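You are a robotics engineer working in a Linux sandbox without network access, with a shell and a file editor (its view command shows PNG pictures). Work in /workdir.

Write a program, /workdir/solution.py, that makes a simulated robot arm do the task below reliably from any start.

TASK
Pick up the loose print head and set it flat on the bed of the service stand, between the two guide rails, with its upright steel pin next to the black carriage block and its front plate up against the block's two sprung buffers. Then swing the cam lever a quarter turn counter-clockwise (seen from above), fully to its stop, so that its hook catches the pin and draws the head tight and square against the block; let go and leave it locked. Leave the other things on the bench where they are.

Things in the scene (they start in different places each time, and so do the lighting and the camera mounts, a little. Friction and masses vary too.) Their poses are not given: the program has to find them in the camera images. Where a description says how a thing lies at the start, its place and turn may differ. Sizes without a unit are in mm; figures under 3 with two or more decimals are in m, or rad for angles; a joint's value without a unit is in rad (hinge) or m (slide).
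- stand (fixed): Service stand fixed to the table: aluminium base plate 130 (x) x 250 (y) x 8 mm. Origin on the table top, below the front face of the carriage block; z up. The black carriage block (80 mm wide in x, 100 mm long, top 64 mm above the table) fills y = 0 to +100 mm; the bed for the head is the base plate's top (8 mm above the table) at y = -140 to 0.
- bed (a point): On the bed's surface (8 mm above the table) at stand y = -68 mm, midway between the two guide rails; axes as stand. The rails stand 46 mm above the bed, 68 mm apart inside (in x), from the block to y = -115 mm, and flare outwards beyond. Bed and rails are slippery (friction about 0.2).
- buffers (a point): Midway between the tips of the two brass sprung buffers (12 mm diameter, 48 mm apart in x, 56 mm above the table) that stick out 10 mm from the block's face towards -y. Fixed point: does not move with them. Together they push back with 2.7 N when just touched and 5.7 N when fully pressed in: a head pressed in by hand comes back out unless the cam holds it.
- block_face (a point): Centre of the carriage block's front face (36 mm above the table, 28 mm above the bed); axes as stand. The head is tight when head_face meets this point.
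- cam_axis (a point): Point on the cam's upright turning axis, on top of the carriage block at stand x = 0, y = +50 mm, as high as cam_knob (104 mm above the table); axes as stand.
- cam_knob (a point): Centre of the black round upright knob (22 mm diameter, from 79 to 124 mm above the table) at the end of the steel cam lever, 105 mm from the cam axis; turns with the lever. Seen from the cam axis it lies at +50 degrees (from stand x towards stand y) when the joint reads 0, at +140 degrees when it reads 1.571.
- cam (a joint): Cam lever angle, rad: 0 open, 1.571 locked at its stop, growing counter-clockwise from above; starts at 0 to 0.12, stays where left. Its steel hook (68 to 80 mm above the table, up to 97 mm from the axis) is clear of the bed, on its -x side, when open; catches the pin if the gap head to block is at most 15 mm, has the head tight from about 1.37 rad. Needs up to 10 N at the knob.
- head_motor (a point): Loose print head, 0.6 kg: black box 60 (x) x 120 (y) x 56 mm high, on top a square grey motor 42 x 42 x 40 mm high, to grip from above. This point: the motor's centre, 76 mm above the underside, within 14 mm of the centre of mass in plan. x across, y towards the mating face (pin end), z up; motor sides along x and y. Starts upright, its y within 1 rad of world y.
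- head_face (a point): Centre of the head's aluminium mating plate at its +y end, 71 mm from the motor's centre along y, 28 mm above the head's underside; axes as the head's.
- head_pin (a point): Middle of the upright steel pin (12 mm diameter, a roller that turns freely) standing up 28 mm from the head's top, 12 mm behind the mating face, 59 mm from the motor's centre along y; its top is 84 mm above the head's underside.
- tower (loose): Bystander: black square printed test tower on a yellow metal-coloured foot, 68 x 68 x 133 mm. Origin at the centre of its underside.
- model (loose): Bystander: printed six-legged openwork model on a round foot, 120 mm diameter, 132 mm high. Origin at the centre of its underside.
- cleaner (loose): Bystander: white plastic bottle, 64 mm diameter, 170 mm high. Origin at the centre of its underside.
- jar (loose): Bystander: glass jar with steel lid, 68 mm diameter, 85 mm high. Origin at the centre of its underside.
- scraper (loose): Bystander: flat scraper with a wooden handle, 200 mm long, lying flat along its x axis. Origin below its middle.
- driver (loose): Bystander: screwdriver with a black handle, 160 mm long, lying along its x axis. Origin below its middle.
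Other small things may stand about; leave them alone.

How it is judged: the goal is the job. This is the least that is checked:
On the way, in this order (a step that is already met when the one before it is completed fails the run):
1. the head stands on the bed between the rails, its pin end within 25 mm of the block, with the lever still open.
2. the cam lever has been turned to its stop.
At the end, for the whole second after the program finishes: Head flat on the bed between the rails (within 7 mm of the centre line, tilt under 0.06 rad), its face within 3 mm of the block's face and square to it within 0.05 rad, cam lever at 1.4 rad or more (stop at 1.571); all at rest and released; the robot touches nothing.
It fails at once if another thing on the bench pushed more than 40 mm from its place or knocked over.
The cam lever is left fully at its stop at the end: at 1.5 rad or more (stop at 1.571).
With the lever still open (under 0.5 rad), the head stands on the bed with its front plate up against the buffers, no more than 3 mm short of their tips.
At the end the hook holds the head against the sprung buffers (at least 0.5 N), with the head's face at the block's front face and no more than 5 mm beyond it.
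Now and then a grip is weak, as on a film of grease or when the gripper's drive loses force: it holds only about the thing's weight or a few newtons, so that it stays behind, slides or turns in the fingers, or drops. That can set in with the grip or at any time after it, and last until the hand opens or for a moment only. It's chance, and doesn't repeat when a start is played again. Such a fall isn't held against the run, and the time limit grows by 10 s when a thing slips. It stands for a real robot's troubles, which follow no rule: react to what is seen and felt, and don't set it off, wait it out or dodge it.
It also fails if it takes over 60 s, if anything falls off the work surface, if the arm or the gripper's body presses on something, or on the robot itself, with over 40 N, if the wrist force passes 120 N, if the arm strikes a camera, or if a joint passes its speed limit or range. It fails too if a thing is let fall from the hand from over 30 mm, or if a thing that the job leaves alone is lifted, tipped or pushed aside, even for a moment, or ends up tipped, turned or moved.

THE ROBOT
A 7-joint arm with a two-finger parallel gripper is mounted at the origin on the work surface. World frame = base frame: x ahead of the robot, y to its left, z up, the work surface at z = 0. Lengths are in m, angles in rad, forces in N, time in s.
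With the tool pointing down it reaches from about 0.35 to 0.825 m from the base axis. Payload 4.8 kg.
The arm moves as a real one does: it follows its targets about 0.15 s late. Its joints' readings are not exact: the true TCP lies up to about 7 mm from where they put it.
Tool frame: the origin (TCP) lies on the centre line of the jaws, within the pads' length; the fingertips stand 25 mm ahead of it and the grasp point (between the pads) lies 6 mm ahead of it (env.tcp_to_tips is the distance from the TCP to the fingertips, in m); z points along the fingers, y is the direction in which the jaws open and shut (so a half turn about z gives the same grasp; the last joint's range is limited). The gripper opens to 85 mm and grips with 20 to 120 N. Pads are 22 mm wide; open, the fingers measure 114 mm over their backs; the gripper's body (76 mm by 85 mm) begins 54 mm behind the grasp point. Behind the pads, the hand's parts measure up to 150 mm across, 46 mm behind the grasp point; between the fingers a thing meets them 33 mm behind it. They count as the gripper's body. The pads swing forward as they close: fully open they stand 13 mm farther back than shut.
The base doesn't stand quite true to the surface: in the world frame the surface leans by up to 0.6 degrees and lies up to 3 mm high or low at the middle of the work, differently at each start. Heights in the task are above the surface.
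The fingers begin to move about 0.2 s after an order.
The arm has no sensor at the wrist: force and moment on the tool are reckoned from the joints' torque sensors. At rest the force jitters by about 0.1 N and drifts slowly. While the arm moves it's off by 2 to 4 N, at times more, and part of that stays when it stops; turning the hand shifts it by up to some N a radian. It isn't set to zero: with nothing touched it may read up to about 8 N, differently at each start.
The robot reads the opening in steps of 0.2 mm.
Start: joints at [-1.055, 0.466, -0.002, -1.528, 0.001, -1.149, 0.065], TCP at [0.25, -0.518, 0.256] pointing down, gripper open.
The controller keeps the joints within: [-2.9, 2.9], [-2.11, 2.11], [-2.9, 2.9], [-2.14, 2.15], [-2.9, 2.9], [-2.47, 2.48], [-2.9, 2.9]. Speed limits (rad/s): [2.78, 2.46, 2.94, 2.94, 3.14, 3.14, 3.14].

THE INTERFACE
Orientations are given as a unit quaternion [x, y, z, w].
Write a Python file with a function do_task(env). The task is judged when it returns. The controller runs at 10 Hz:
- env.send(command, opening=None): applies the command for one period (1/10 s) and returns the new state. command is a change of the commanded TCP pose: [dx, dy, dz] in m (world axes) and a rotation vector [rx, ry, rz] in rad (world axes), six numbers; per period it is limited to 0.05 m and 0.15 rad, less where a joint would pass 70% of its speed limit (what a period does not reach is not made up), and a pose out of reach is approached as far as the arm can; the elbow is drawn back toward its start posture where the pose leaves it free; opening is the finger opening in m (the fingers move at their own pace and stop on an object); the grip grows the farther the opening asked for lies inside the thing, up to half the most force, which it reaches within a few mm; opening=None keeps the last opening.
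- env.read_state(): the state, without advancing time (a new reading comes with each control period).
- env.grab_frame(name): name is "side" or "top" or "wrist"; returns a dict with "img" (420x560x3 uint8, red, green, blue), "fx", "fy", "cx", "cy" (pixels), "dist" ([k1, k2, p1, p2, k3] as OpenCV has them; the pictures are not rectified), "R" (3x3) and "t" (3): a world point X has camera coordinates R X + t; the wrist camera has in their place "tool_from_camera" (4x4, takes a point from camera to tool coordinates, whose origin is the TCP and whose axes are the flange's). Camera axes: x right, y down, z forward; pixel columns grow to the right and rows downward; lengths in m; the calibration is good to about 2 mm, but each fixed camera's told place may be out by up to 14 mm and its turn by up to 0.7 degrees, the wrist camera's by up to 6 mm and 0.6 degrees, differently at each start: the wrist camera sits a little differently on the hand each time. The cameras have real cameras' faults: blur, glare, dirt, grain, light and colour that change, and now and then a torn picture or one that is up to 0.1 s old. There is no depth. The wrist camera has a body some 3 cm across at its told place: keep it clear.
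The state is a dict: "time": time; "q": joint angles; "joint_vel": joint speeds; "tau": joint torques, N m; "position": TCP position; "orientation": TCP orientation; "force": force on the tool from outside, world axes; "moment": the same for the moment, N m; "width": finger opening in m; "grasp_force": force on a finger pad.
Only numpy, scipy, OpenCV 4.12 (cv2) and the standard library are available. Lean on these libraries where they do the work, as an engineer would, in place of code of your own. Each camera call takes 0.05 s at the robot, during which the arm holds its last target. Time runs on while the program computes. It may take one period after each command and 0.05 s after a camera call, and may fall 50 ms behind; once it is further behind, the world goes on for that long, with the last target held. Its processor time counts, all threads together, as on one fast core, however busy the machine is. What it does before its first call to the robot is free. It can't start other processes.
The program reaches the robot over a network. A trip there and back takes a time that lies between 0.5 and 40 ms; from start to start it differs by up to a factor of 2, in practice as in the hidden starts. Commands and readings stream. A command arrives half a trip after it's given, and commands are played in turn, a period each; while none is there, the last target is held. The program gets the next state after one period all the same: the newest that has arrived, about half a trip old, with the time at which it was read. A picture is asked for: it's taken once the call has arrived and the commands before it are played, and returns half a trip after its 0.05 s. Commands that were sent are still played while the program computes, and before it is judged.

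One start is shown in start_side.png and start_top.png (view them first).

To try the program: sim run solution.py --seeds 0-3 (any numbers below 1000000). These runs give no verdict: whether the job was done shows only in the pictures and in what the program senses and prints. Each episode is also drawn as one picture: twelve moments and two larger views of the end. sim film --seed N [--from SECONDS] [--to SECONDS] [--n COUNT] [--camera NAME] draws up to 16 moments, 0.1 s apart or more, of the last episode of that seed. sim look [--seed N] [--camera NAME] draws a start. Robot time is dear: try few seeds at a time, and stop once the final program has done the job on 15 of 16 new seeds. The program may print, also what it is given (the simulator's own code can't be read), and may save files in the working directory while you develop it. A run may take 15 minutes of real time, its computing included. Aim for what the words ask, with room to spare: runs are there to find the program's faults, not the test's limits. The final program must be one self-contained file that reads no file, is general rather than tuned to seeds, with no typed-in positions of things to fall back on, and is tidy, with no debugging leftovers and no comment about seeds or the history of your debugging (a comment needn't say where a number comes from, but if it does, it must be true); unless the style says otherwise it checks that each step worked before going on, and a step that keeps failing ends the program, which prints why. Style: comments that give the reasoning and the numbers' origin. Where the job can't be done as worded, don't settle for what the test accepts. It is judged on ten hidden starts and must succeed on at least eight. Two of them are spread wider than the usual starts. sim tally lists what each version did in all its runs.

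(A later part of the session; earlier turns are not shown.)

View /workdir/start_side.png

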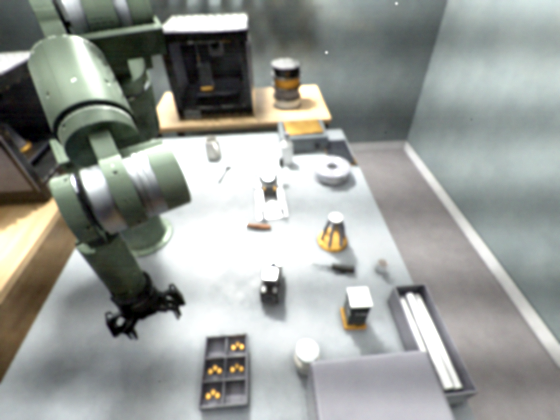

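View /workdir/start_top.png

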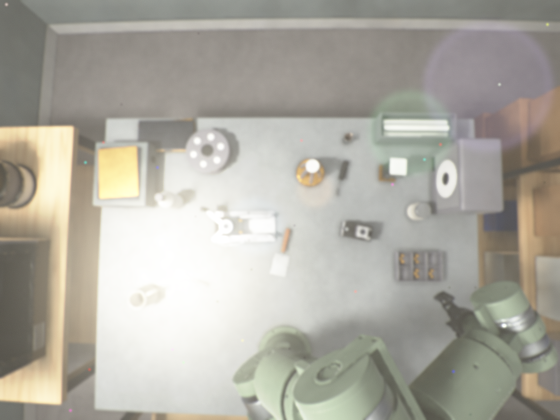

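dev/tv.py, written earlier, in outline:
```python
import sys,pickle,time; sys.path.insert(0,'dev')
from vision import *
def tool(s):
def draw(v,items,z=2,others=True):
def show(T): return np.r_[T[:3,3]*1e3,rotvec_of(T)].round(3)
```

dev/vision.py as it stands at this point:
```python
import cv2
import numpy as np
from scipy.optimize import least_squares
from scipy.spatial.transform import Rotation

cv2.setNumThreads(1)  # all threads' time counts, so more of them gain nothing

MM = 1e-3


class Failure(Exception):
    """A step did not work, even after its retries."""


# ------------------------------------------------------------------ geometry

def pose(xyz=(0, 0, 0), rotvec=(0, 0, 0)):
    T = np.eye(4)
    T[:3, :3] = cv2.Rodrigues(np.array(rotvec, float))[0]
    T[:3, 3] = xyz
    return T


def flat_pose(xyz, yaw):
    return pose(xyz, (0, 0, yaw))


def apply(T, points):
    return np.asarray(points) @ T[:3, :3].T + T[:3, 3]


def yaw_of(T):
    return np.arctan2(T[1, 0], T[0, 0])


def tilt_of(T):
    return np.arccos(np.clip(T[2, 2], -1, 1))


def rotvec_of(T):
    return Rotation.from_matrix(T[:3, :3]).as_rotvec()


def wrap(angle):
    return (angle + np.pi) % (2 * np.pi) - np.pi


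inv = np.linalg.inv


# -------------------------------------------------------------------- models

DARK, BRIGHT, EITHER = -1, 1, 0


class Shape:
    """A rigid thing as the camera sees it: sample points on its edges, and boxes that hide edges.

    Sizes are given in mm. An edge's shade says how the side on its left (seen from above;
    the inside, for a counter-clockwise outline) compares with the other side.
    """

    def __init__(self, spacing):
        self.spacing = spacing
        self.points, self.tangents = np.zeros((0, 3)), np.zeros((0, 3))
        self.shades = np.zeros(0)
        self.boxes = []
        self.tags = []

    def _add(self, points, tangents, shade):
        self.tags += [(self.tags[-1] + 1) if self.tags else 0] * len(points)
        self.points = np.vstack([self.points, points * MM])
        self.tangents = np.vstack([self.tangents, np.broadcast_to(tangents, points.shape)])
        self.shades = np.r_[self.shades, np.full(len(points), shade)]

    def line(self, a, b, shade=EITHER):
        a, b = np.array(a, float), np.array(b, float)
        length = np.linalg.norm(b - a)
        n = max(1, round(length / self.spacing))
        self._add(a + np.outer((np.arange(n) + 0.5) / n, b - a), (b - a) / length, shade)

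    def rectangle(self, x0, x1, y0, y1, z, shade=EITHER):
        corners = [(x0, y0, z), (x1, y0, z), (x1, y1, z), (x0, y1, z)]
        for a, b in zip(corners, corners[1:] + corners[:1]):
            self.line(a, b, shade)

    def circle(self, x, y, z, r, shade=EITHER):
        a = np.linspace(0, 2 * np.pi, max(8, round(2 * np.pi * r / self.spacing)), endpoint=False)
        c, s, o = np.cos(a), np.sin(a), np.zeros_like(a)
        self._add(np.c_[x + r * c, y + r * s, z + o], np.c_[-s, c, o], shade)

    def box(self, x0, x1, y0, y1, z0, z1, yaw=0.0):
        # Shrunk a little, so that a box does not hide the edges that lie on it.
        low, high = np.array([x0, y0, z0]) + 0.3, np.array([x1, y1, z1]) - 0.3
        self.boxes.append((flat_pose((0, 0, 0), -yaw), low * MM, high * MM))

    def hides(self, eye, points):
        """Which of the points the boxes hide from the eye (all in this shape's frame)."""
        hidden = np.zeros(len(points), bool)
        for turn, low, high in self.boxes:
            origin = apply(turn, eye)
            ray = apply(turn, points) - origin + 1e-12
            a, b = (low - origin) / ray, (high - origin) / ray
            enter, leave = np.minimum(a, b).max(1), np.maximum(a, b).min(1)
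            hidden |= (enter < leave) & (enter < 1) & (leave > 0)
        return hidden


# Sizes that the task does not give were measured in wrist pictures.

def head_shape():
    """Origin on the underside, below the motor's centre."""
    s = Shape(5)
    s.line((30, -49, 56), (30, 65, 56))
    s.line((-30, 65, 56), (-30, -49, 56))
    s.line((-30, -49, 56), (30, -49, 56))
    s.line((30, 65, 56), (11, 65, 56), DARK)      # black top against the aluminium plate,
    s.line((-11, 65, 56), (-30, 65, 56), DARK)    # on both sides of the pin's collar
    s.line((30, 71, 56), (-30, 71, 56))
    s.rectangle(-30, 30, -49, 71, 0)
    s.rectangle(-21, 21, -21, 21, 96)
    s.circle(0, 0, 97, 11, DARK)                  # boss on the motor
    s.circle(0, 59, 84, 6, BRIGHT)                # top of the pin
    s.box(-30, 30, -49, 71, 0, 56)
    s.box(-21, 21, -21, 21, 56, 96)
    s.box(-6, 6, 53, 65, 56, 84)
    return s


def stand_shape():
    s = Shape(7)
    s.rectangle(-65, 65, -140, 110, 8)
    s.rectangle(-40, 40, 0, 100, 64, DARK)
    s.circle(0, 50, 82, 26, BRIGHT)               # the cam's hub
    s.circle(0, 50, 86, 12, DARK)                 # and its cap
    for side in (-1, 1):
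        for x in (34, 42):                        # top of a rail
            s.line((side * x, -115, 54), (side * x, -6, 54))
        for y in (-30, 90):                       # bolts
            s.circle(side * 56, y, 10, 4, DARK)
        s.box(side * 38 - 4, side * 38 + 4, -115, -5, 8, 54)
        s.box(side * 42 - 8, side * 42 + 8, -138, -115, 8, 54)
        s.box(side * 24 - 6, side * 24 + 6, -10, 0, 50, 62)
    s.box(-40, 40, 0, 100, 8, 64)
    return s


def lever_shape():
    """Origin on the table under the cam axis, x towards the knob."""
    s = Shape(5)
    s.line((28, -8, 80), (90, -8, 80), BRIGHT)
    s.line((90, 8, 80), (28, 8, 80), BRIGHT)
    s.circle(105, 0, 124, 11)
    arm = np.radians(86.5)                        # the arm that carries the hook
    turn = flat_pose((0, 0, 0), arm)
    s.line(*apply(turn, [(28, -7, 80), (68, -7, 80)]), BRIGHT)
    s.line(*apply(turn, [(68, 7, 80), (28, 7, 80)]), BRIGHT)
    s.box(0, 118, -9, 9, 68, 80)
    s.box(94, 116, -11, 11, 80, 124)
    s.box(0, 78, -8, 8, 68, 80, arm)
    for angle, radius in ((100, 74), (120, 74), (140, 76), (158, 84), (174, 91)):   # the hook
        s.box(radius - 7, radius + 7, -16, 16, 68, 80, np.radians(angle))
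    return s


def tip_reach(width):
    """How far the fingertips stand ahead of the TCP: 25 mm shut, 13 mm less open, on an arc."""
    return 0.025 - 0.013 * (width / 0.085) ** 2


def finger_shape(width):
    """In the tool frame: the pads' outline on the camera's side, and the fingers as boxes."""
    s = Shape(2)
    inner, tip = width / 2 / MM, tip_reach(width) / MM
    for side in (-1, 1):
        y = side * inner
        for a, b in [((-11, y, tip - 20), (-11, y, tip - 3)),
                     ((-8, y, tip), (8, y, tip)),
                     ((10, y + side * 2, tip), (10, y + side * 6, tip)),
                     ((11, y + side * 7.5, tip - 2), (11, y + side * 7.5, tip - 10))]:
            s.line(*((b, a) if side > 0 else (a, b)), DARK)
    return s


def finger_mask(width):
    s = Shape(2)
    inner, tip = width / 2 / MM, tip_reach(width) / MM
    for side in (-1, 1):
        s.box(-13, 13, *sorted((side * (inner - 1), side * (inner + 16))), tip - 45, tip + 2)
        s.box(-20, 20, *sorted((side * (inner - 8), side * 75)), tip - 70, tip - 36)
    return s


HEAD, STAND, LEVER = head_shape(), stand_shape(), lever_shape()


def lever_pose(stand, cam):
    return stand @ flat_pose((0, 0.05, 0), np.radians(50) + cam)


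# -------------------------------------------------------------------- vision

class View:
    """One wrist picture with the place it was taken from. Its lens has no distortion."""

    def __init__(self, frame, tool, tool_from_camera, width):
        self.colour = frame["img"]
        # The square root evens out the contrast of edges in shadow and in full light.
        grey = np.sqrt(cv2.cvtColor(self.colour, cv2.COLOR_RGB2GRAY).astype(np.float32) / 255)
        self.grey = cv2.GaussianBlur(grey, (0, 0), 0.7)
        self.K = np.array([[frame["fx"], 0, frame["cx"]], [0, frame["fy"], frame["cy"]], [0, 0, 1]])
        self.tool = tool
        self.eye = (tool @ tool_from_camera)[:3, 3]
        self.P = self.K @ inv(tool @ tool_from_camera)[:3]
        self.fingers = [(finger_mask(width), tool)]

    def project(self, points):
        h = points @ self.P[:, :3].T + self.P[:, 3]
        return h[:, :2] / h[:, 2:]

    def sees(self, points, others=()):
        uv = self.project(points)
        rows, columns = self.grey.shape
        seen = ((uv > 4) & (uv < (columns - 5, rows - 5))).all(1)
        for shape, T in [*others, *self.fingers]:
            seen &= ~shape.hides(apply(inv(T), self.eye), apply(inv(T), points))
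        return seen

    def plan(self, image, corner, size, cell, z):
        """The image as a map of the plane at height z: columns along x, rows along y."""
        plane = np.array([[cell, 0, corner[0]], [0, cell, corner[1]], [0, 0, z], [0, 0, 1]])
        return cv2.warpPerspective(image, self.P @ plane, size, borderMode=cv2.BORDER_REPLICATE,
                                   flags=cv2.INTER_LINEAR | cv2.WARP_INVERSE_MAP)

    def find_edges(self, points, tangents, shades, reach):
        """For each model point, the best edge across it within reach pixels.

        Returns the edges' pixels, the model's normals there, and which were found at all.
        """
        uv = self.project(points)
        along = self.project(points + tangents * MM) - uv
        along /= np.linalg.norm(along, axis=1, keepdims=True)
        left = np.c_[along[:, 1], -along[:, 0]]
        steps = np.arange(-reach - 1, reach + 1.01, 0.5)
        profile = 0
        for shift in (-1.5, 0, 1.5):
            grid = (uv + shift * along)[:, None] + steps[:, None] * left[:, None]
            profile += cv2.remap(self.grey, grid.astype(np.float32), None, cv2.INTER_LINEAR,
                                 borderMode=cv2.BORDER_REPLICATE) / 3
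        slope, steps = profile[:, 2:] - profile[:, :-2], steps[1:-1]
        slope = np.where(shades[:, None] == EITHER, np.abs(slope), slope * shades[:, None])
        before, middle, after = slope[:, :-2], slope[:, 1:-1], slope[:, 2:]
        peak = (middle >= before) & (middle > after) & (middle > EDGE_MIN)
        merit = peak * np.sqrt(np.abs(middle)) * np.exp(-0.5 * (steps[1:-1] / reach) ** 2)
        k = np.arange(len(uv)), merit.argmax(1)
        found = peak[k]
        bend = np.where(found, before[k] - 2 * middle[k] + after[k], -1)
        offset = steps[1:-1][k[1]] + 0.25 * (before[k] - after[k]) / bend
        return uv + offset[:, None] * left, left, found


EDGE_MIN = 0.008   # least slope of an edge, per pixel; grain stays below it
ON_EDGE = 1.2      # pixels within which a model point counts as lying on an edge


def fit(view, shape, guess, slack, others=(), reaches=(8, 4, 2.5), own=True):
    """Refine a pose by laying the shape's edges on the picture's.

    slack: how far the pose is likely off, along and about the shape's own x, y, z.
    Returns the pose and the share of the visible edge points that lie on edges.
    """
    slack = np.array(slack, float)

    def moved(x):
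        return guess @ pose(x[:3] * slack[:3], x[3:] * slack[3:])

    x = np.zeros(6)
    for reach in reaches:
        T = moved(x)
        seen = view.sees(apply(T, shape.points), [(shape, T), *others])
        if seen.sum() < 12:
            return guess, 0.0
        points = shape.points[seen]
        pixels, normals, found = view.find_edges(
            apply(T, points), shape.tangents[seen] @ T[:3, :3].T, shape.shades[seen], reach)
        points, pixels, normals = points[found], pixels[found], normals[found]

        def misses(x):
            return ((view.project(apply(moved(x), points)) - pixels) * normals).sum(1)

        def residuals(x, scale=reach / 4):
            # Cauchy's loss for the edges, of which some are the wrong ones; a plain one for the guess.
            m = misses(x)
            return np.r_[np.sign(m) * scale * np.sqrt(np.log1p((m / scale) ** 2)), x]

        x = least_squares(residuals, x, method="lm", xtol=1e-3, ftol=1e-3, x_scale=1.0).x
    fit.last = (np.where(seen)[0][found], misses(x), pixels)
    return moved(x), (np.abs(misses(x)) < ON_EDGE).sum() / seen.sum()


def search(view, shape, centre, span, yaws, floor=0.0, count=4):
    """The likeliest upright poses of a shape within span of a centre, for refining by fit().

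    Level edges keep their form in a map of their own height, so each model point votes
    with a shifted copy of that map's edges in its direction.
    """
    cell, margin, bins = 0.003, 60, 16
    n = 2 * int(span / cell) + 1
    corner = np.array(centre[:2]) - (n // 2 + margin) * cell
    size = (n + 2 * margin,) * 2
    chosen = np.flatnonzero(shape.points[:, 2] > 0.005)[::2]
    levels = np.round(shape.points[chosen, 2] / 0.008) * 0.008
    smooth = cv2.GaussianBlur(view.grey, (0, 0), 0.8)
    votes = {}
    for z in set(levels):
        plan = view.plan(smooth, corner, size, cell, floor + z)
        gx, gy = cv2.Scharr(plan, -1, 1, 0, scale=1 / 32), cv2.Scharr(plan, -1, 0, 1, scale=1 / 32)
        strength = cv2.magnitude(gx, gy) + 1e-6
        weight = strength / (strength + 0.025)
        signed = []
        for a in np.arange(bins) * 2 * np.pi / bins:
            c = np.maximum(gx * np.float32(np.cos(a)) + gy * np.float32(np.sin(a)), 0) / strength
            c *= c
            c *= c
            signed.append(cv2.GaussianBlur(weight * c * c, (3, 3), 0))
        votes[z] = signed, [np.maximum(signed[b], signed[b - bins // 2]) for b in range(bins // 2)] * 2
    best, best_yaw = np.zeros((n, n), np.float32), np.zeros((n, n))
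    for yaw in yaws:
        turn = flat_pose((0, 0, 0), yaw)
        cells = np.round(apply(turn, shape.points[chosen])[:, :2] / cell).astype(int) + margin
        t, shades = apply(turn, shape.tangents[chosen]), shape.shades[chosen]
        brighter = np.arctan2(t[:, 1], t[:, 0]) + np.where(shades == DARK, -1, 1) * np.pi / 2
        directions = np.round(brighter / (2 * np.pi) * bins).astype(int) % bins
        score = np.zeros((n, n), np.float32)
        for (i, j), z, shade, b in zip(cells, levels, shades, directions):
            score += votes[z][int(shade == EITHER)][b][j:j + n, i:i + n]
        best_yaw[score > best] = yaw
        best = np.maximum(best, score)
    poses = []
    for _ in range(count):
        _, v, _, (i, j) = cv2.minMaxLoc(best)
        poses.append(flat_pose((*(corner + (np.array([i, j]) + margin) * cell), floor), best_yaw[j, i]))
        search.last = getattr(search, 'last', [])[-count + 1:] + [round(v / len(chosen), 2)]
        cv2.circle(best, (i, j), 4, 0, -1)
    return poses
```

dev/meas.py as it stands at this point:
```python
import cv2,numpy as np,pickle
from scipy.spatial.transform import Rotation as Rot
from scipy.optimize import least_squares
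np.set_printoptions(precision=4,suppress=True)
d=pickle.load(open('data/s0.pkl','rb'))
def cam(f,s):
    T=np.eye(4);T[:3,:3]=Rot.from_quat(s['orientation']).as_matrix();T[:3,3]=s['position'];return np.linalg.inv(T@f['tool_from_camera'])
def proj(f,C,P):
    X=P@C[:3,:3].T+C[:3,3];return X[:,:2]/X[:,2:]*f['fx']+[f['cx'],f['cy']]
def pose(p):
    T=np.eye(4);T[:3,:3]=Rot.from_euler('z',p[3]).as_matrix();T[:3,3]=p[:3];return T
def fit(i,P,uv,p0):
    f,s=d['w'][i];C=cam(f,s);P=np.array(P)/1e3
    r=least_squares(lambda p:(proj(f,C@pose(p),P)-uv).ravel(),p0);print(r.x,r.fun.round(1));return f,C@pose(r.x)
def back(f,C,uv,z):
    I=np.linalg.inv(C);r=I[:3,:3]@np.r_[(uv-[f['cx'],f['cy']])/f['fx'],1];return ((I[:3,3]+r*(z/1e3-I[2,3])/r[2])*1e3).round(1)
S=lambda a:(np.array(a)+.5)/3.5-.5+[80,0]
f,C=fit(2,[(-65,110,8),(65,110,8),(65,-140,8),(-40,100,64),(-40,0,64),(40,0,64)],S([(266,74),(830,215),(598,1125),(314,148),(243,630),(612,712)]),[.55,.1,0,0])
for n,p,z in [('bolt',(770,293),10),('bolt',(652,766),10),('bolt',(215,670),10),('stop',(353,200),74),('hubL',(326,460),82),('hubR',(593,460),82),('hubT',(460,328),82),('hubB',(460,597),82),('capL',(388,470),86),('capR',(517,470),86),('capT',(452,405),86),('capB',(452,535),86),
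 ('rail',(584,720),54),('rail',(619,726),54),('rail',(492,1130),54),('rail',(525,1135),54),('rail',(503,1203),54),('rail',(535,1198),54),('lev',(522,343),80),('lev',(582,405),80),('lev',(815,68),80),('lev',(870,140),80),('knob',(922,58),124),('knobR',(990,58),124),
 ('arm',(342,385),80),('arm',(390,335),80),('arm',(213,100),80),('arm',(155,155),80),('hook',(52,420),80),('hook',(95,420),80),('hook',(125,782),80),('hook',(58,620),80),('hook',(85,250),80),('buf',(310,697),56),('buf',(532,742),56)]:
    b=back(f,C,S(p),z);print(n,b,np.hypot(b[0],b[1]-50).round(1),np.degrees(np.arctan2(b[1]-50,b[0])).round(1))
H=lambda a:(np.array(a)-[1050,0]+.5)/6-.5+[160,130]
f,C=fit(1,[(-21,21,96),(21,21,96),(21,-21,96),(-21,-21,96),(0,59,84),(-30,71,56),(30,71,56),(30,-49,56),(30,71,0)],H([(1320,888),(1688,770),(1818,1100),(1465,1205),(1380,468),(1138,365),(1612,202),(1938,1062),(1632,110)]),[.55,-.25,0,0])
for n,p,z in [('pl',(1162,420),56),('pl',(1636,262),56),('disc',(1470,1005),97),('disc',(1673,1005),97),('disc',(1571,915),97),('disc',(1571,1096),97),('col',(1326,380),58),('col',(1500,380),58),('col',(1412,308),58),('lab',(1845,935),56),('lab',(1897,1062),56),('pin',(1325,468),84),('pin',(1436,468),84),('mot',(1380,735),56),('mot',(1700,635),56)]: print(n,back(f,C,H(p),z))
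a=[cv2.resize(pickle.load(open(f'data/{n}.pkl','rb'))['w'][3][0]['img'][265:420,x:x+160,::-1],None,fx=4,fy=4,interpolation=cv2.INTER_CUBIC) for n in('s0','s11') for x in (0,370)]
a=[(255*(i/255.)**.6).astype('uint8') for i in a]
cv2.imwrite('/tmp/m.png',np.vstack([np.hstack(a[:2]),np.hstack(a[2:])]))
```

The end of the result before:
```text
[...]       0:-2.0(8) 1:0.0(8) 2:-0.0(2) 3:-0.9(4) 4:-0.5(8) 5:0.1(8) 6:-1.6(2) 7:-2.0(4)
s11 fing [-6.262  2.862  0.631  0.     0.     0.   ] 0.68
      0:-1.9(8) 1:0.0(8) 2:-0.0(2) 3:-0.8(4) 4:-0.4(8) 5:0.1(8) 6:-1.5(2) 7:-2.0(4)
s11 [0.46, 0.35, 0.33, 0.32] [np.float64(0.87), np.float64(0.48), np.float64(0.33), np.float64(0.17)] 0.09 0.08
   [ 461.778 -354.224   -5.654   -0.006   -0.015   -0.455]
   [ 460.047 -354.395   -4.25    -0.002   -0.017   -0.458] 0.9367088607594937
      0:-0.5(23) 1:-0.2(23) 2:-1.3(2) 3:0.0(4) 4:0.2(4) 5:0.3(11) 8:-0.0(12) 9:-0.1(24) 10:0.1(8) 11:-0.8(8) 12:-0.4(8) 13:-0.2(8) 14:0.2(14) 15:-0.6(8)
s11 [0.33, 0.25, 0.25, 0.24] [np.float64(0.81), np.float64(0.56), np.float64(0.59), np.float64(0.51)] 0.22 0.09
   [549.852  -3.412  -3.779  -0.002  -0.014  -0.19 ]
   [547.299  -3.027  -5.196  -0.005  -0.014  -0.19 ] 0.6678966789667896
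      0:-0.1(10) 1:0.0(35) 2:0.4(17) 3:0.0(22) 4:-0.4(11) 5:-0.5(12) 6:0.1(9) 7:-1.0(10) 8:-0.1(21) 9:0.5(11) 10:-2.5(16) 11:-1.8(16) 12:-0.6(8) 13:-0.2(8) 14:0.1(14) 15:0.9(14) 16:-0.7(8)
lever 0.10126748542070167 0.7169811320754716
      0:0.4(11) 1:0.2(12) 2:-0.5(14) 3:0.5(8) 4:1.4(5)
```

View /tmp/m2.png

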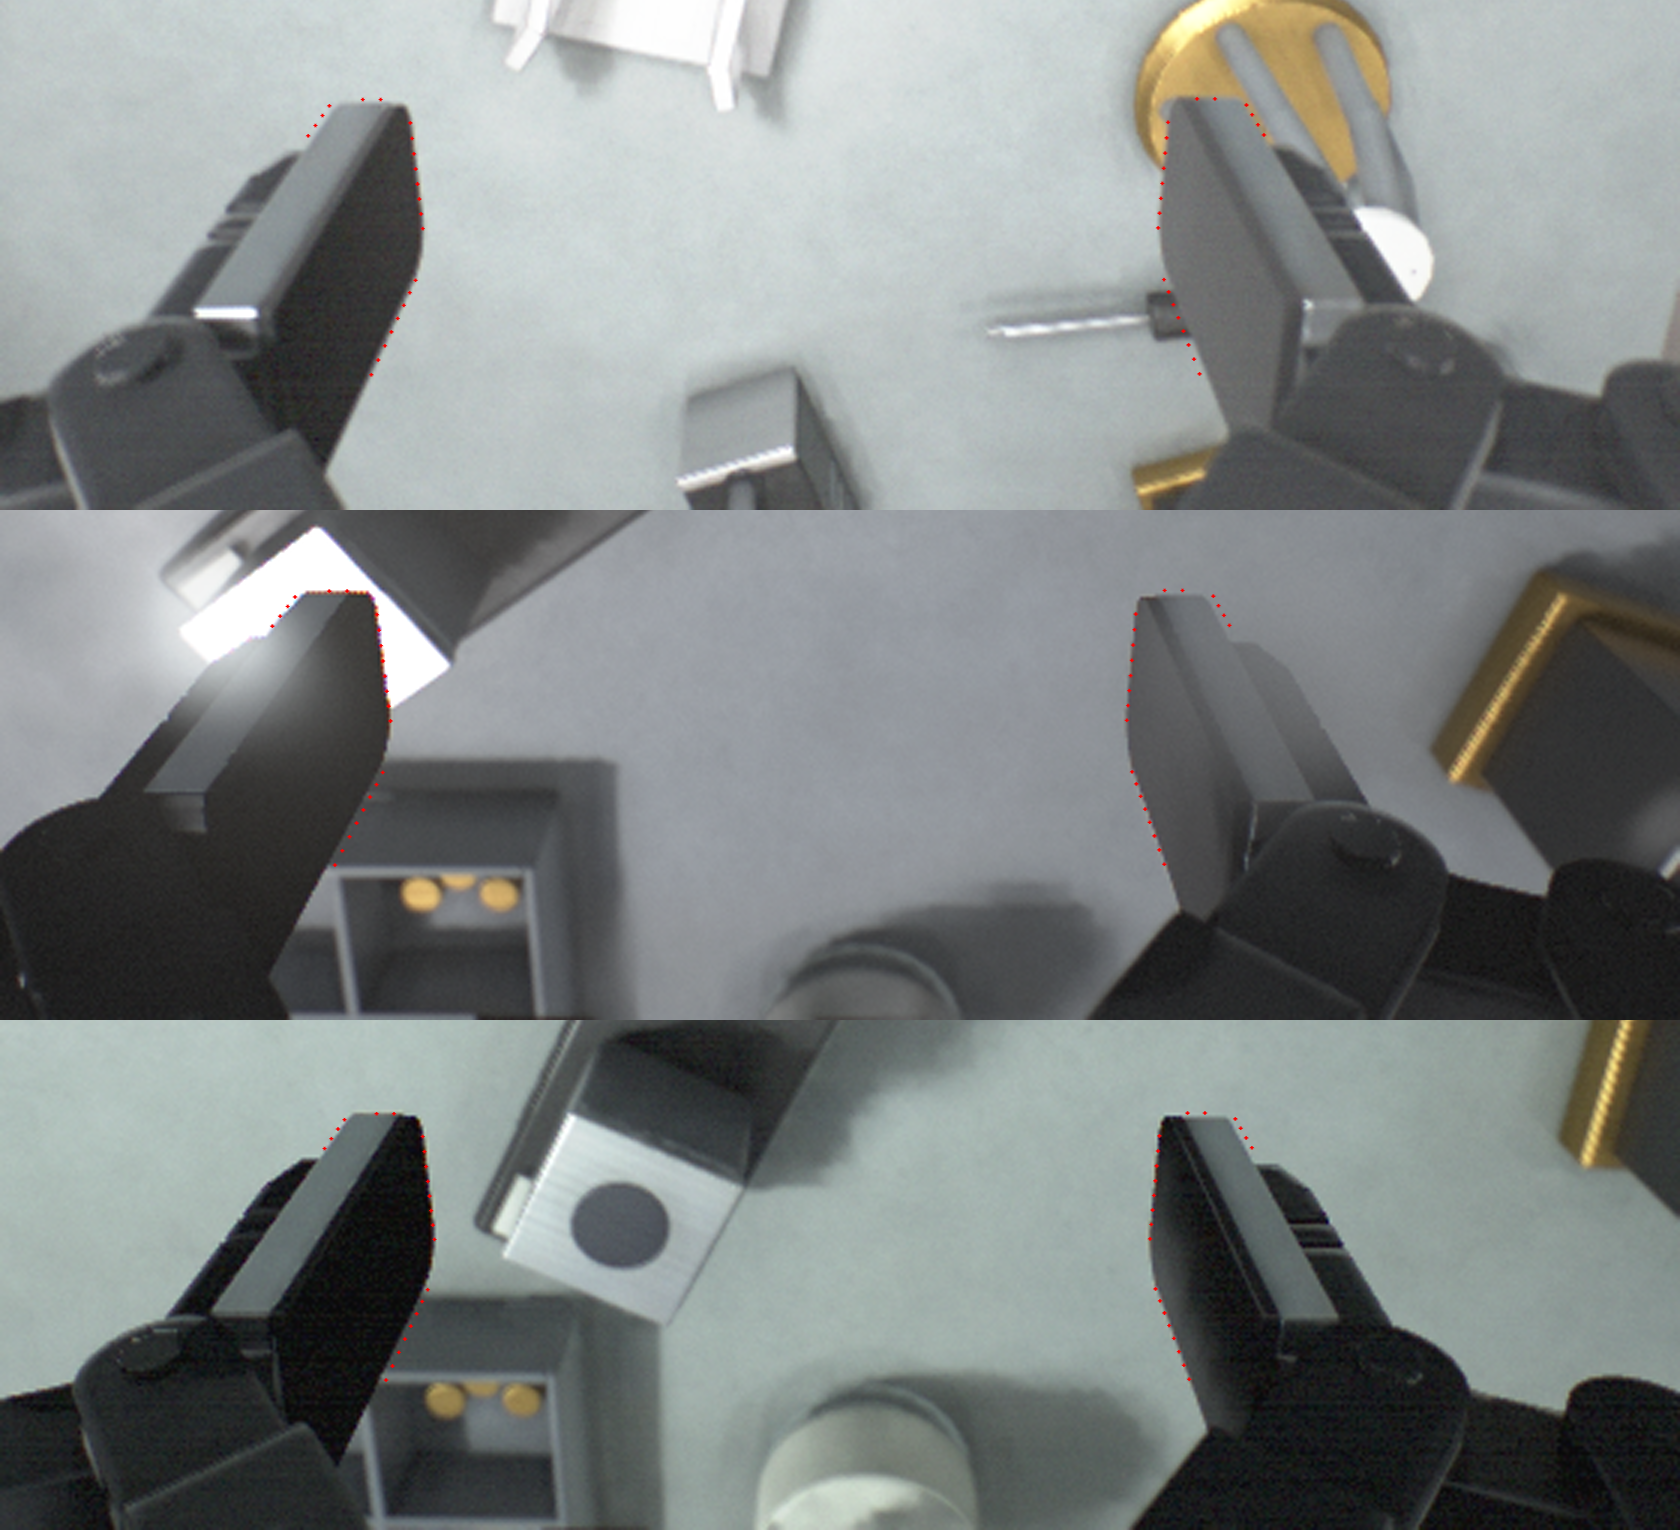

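```bash
cd /workdir; cat > dev/cal.py <<'E'
import numpy as np, cv2, pickle, time, os
from scipy.spatial.transform import Rotation as Rot
np.set_printoptions(precision=4, suppress=True,linewidth=200)
def gy(s):
    x=Rot.from_quat(s['orientation']).as_matrix()[:,0]; return np.arctan2(x[1],x[0])
G={}
def move(env,p,yaw,v=0.45,w=1.4,n2=5,log=False):
    d=np.array(p)-G['p']; r=np.array([0,0,yaw-G['y']]);G['p']=np.array(p);G['y']=yaw
    n=int(max(np.linalg.norm(d)/v,np.linalg.norm(r)/w)*15)+3
    u=np.linspace(0,1,n+1);u=3*u**2-2*u**3
    for k in np.diff(u): s=env.send(np.r_[d*k,r*k])
    for k in range(n2):
        s=env.send(np.zeros(6))
        if log or k==n2-1: print(round(s['time'],2),((s['position']-p)*1e3).round(1),round(gy(s)-yaw,4),s['q'].round(3),s['force'].round(1))
def do_task(env):
    s=env.read_state();G['p']=s['position'];G['y']=gy(s)
    out={'w':[]}
    c=np.array([.5,.08])
    for y in (-.3,1.27,2.84):
        move(env,(*(c-.03*np.array([np.cos(y),np.sin(y)])),.27),y,n2=12 if y<0 else 5,log=y<0); out['w'].append((env.grab_frame('wrist'),env.read_state()))
    move(env,(.4,-.34,.25),2.0)
    move(env,(.4,-.34,.25),2.57,w=.8,n2=10,log=True)
    move(env,(.4,-.34,.248),2.57,n2=6,log=True)
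    pickle.dump(out,open('data/cal.pkl','wb'))
E
sim run dev/cal.py --seeds 0
python3 - <<'E'
s=open('dev/vision.py').read()
s=s.replace("((-11, y, tip - 20), (-11, y, tip - 3))","((-10.6, y, tip - 20), (-10.6, y, tip - 3))").replace("((10, y + side * 2, tip), (10, y + side * 6, tip))","((9.7, y + side * 1, tip), (9.7, y + side * 6, tip))").replace("((11, y + side * 7.5, tip - 2), (11, y + side * 7.5, tip - 10))","((10.6, y + side * 7, tip - 2), (10.6, y + side * 7, tip - 9))").replace("for x in (34, 42)","for x in (35, 43)")
open('dev/vision.py','w').write(s)
E
cat > dev/tc.py <<'E'
from tv import *
d=pickle.load(open('data/cal.pkl','rb'))
for f,s in d['w']:
    v=View(f,np.eye(4),f['tool_from_camera'],s['width']);v.fingers=[]
    D,q=fit(v,finger_shape(s['width']),pose((-.003,0,-.003)),[.004]*3+[0]*3,reaches=(20,10,5,2.5));print(show(D),q);res(finger_shape(s['width']))
ims=[]
for E in (f['tool_from_camera'],inv(D)@f['tool_from_camera']):
  for f,s in d['w']:
    v=View(f,tool(s),E,s['width'])
    T=search(v,STAND,(.5,.08),.05,np.arange(-.4,0,.05),count=1)[0]
    T,q=fit(v,STAND,T,[.005,.005,.005,.01,.01,.05]);print(show(T),q);res(STAND)
    ims.append(v.plan(v.colour,(.42,-.07),(700,800),.00025,T[2,3]+.054)[::-1,:,::-1])
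cv2.imwrite('/tmp/m.png',np.hstack(ims[3:]))
E
python3 dev/tc.py
```

View /tmp/m.png

```text
seed 0: ran (15.29 s)
  peaks (forces smoothed over 0.04 s; joint_speed as a share of its limit): {'wrist_N': 1.09, 'joint_speed': 0.69}
  printed:
    2.5 [-2.  -0.3  1.2] 0.0016 [ 0.03   0.195  0.277 -1.864 -0.058 -1.087  0.628] [-4.3  1.7 -6.8]
    2.6 [-0.6  0.6  0.6] 0.0017 [ 0.043  0.203  0.265 -1.856 -0.058 -1.089  0.628] [-4.4  1.7 -6.4]
    2.7 [-0.4 -1.4  0.3] -0.003 [ 0.054  0.207  0.249 -1.852 -0.058 -1.09   0.628] [-4.1  2.4 -6.7]
    2.8 [ 0.1 -2.2  1. ] -0.0017 [ 0.065  0.209  0.235 -1.848 -0.058 -1.091  0.624] [-4.1  2.6 -6.9]
    2.9 [ 0.7 -2.3  1.6] 0.0007 [ 0.076  0.211  0.223 -1.843 -0.058 -1.092  0.621] [-4.2  2.5 -7. ]
    3.0 [ 0.7 -1.8  1.6] 0.001 [ 0.086  0.214  0.212 -1.84  -0.055 -1.092  0.618] [-3.9  2.2 -7. ]
    3.1 [ 0.4 -1.1  1. ] 0.0004 [ 0.096  0.217  0.2   -1.836 -0.051 -1.092  0.615] [-3.3  2.1 -6.8]
    3.2 [ 0.3 -0.9  0.7] 0.0003 [ 0.106  0.22   0.189 -1.833 -0.048 -1.093  0.612] [-3.2  1.8 -6.5]
    3.3 [ 0.2 -0.7  0.5] 0.0003 [ 0.115  0.223  0.178 -1.83  -0.045 -1.093  0.609] [-3.1  1.8 -6.5]
    3.4 [ 0.2 -0.6  0.6] 0.0001 [ 0.124  0.225  0.168 -1.827 -0.042 -1.093  0.607] [-3.2  1.7 -6.5]
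    3.5 [ 0.2 -0.5  0.7] 0.0001 [ 0.132  0.227  0.158 -1.824 -0.04  -1.093  0.604] [-3.3  1.8 -6.4]
    3.6 [ 0.2 -0.4  0.8] 0.0001 [ 0.141  0.229  0.148 -1.821 -0.038 -1.094  0.602] [-3.4  1.8 -6.5]
    6.06 [ 0.2 -0.7  0.7] 0.0003 [ 0.079  0.263  0.124 -1.778 -0.037 -1.104 -1.055] [-5.6 -6.5 -6.3]
    8.52 [ 0.7 -1.9  1.1] 0.0023 [ 0.064  0.327  0.18  -1.686 -0.069 -1.134 -2.578] [ 4.7 -8.2 -5.6]
    10.78 [ 1.5  1.4 -0.5] -0.0003 [-0.508  0.424 -0.168 -1.632  0.082 -1.093 -2.699] [ -1.4 -10.5  -4.9]
    12.18 [-0.2 -2.4  4. ] -0.0129 [-1.44   0.227  1.008 -1.946 -0.22  -1.081 -2.897] [ 4.5 -9.6 -6.6]
    12.28 [-0.7 -2.7  3.6] -0.0074 [-1.457  0.227  1.028 -1.951 -0.223 -1.081 -2.897] [ 4.4 -9.6 -6.1]
    12.38 [-0.8 -2.7  3. ] -0.0061 [-1.457  0.227  1.029 -1.953 -0.223 -1.079 -2.897] [ 4.3 -9.4 -5.6]
    12.48 [-1.1 -2.4  2.4] -0.0054 [-1.457  0.227  1.029 -1.955 -0.224 -1.078 -2.897] [ 4.5 -9.6 -5.6]
    12.58 [-1.  -1.9  2. ] -0.004 [-1.457  0.227  1.03  -1.956 -0.224 -1.077 -2.897] [ 4.4 -9.8 -5.6]
    12.68 [-0.6 -1.5  1.9] -0.0026 [-1.457  0.227  1.031 -1.957 -0.224 -1.076 -2.897] [  4.  -10.   -5.8]
    12.78 [-0.2 -1.1  1.9] -0.0016 [-1.456  0.227  1.031 -1.957 -0.224 -1.076 -2.897] [  3.9 -10.   -5.7]
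    12.88 [ 0.  -0.7  1.6] -0.0007 [-1.456  0.228  1.032 -1.957 -0.224 -1.076 -2.897] [  3.8 -10.1  -5.6]
    12.98 [ 0.1 -0.5  1.2] -0.0004 [-1.456  0.229  1.032 -1.957 -0.224 -1.075 -2.897] [  3.8 -10.4  -5.5]
    13.08 [ 0.1 -0.4  0.8] -0.0003 [-1.456  0.23   1.032 -1.957 -0.224 -1.075 -2.897] [  4.  -10.4  -5.2]
    13.48 [ 0.3 -0.2  1. ] 0.0025 [-1.455  0.232  1.032 -1.96  -0.227 -1.072 -2.897] [  3.3 -10.1  -5. ]
    13.58 [ 0.3 -0.   0.6] 0.0031 [-1.454  0.233  1.032 -1.961 -0.227 -1.071 -2.897] [  3.3 -10.2  -4.8]
    13.68 [ 0.4 -0.1  0.5] 0.0023 [-1.454  0.233  1.032 -1.961 -0.227 -1.071 -2.897] [  3.4 -10.2  -4.9]
    13.78 [ 0.4 -0.   0.5] 0.0018 [-1.454  0.233  1.032 -1.961 -0.227 -1.071 -2.896] [  3.4 -10.2  -4.9]
    13.88 [ 0.4 -0.1  0.5] 0.0014 [-1.454  0.233  1.032 -1.961 -0.227 -1.071 -2.896] [  3.4 -10.3  -5. ]
    13.98 [ 0.4 -0.1  0.5] 0.0012 [-1.454  0.233  1.032 -1.961 -0.227 -1.071 -2.895] [  3.3 -10.2  -4.8]
seed 0 drawn, picture: /workdir/pics/film_5_0.png
1 run
[-4.223  2.994 -3.325  0.     0.     0.   ] 0.9545454545454546
      0:0.1(8) 1:-0.3(8) 2:-1.7(2) 3:-0.1(4) 4:-0.5(8) 5:0.7(8) 6:0.0(2) 7:0.1(4)
[-4.211  2.99  -3.274  0.     0.     0.   ] 0.9545454545454546
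      0:0.1(8) 1:-0.3(8) 2:-2.0(2) 3:-0.2(4) 4:-0.3(8) 5:0.6(8) 6:0.2(2) 7:0.1(4)
[-4.24   2.991 -3.208  0.     0.     0.   ] 0.9545454545454546
      0:0.2(8) 1:-0.3(8) 2:-1.9(2) 3:-0.1(4) 4:-0.5(8) 5:0.5(8) 6:0.1(2) 7:0.0(4)
[495.478  84.958   3.054   0.008  -0.001  -0.231] 0.8403041825095057
      0:0.1(12) 1:-0.1(36) 2:0.4(4) 3:-0.1(34) 4:-0.0(11) 5:0.0(14) 6:0.1(8) 7:-1.1(11) 8:-0.8(22) 9:0.3(10) 10:-1.2(16) 11:0.3(16) 12:-0.5(5) 14:0.4(16) 15:-0.1(16) 16:-0.7(8) 17:-0.4(8)
[500.338  78.121   2.147  -0.005   0.006  -0.231] 0.868421052631579
      0:0.0(13) 1:-0.2(32) 3:-0.0(33) 4:-0.2(11) 5:-0.1(11) 7:-0.1(10) 8:-0.6(23) 9:0.3(9) 10:-1.3(16) 11:0.0(16) 12:-0.6(8) 14:0.4(16) 15:0.2(16) 16:-0.7(8)
[505.976  84.091   3.122  -0.006  -0.003  -0.232] 0.8479087452471483
      0:0.1(12) 1:-0.1(36) 2:0.7(2) 3:-0.0(34) 4:-0.1(11) 5:-0.5(13) 6:-0.3(9) 7:-0.1(11) 8:-0.5(23) 9:0.8(10) 10:-0.6(16) 11:-0.2(16) 12:-0.9(5) 13:-0.7(8) 14:0.4(14) 15:0.9(16) 16:-0.4(5) 17:-1.2(5)
[500.417  86.554  -0.117   0.008  -0.001  -0.231] 0.8517110266159695
      0:0.1(12) 1:-0.1(36) 2:0.4(4) 3:-0.1(34) 4:-0.0(11) 5:0.0(14) 6:0.1(8) 7:-1.1(11) 8:-0.8(22) 9:0.3(10) 10:-1.2(16) 11:0.3(16) 12:-0.8(5) 14:0.4(16) 15:-0.1(16) 16:-0.8(8) 17:-0.4(8)
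[498.747  83.068  -1.013  -0.005   0.006  -0.231] 0.868421052631579
      0:0.0(13) 1:-0.2(32) 3:-0.1(33) 4:-0.2(11) 5:-0.1(11) 7:-0.1(10) 8:-0.6(23) 9:0.4(9) 10:-1.3(16) 11:0.0(16) 12:-0.6(8) 14:0.4(16) 15:0.2(16) 16:-0.7(8)
[501.039  82.477  -0.043  -0.006  -0.003  -0.232] 0.8555133079847909
      0:0.1(12) 1:-0.1(36) 2:0.6(2) 3:-0.0(34) 4:-0.2(11) 5:-0.5(13) 6:-0.4(9) 7:-0.1(11) 8:-0.5(23) 9:0.8(10) 10:-0.6(16) 11:-0.2(16) 12:-0.9(5) 13:-0.7(8) 14:0.4(14) 15:0.9(16) 16:-0.3(5) 17:-1.2(5)
```

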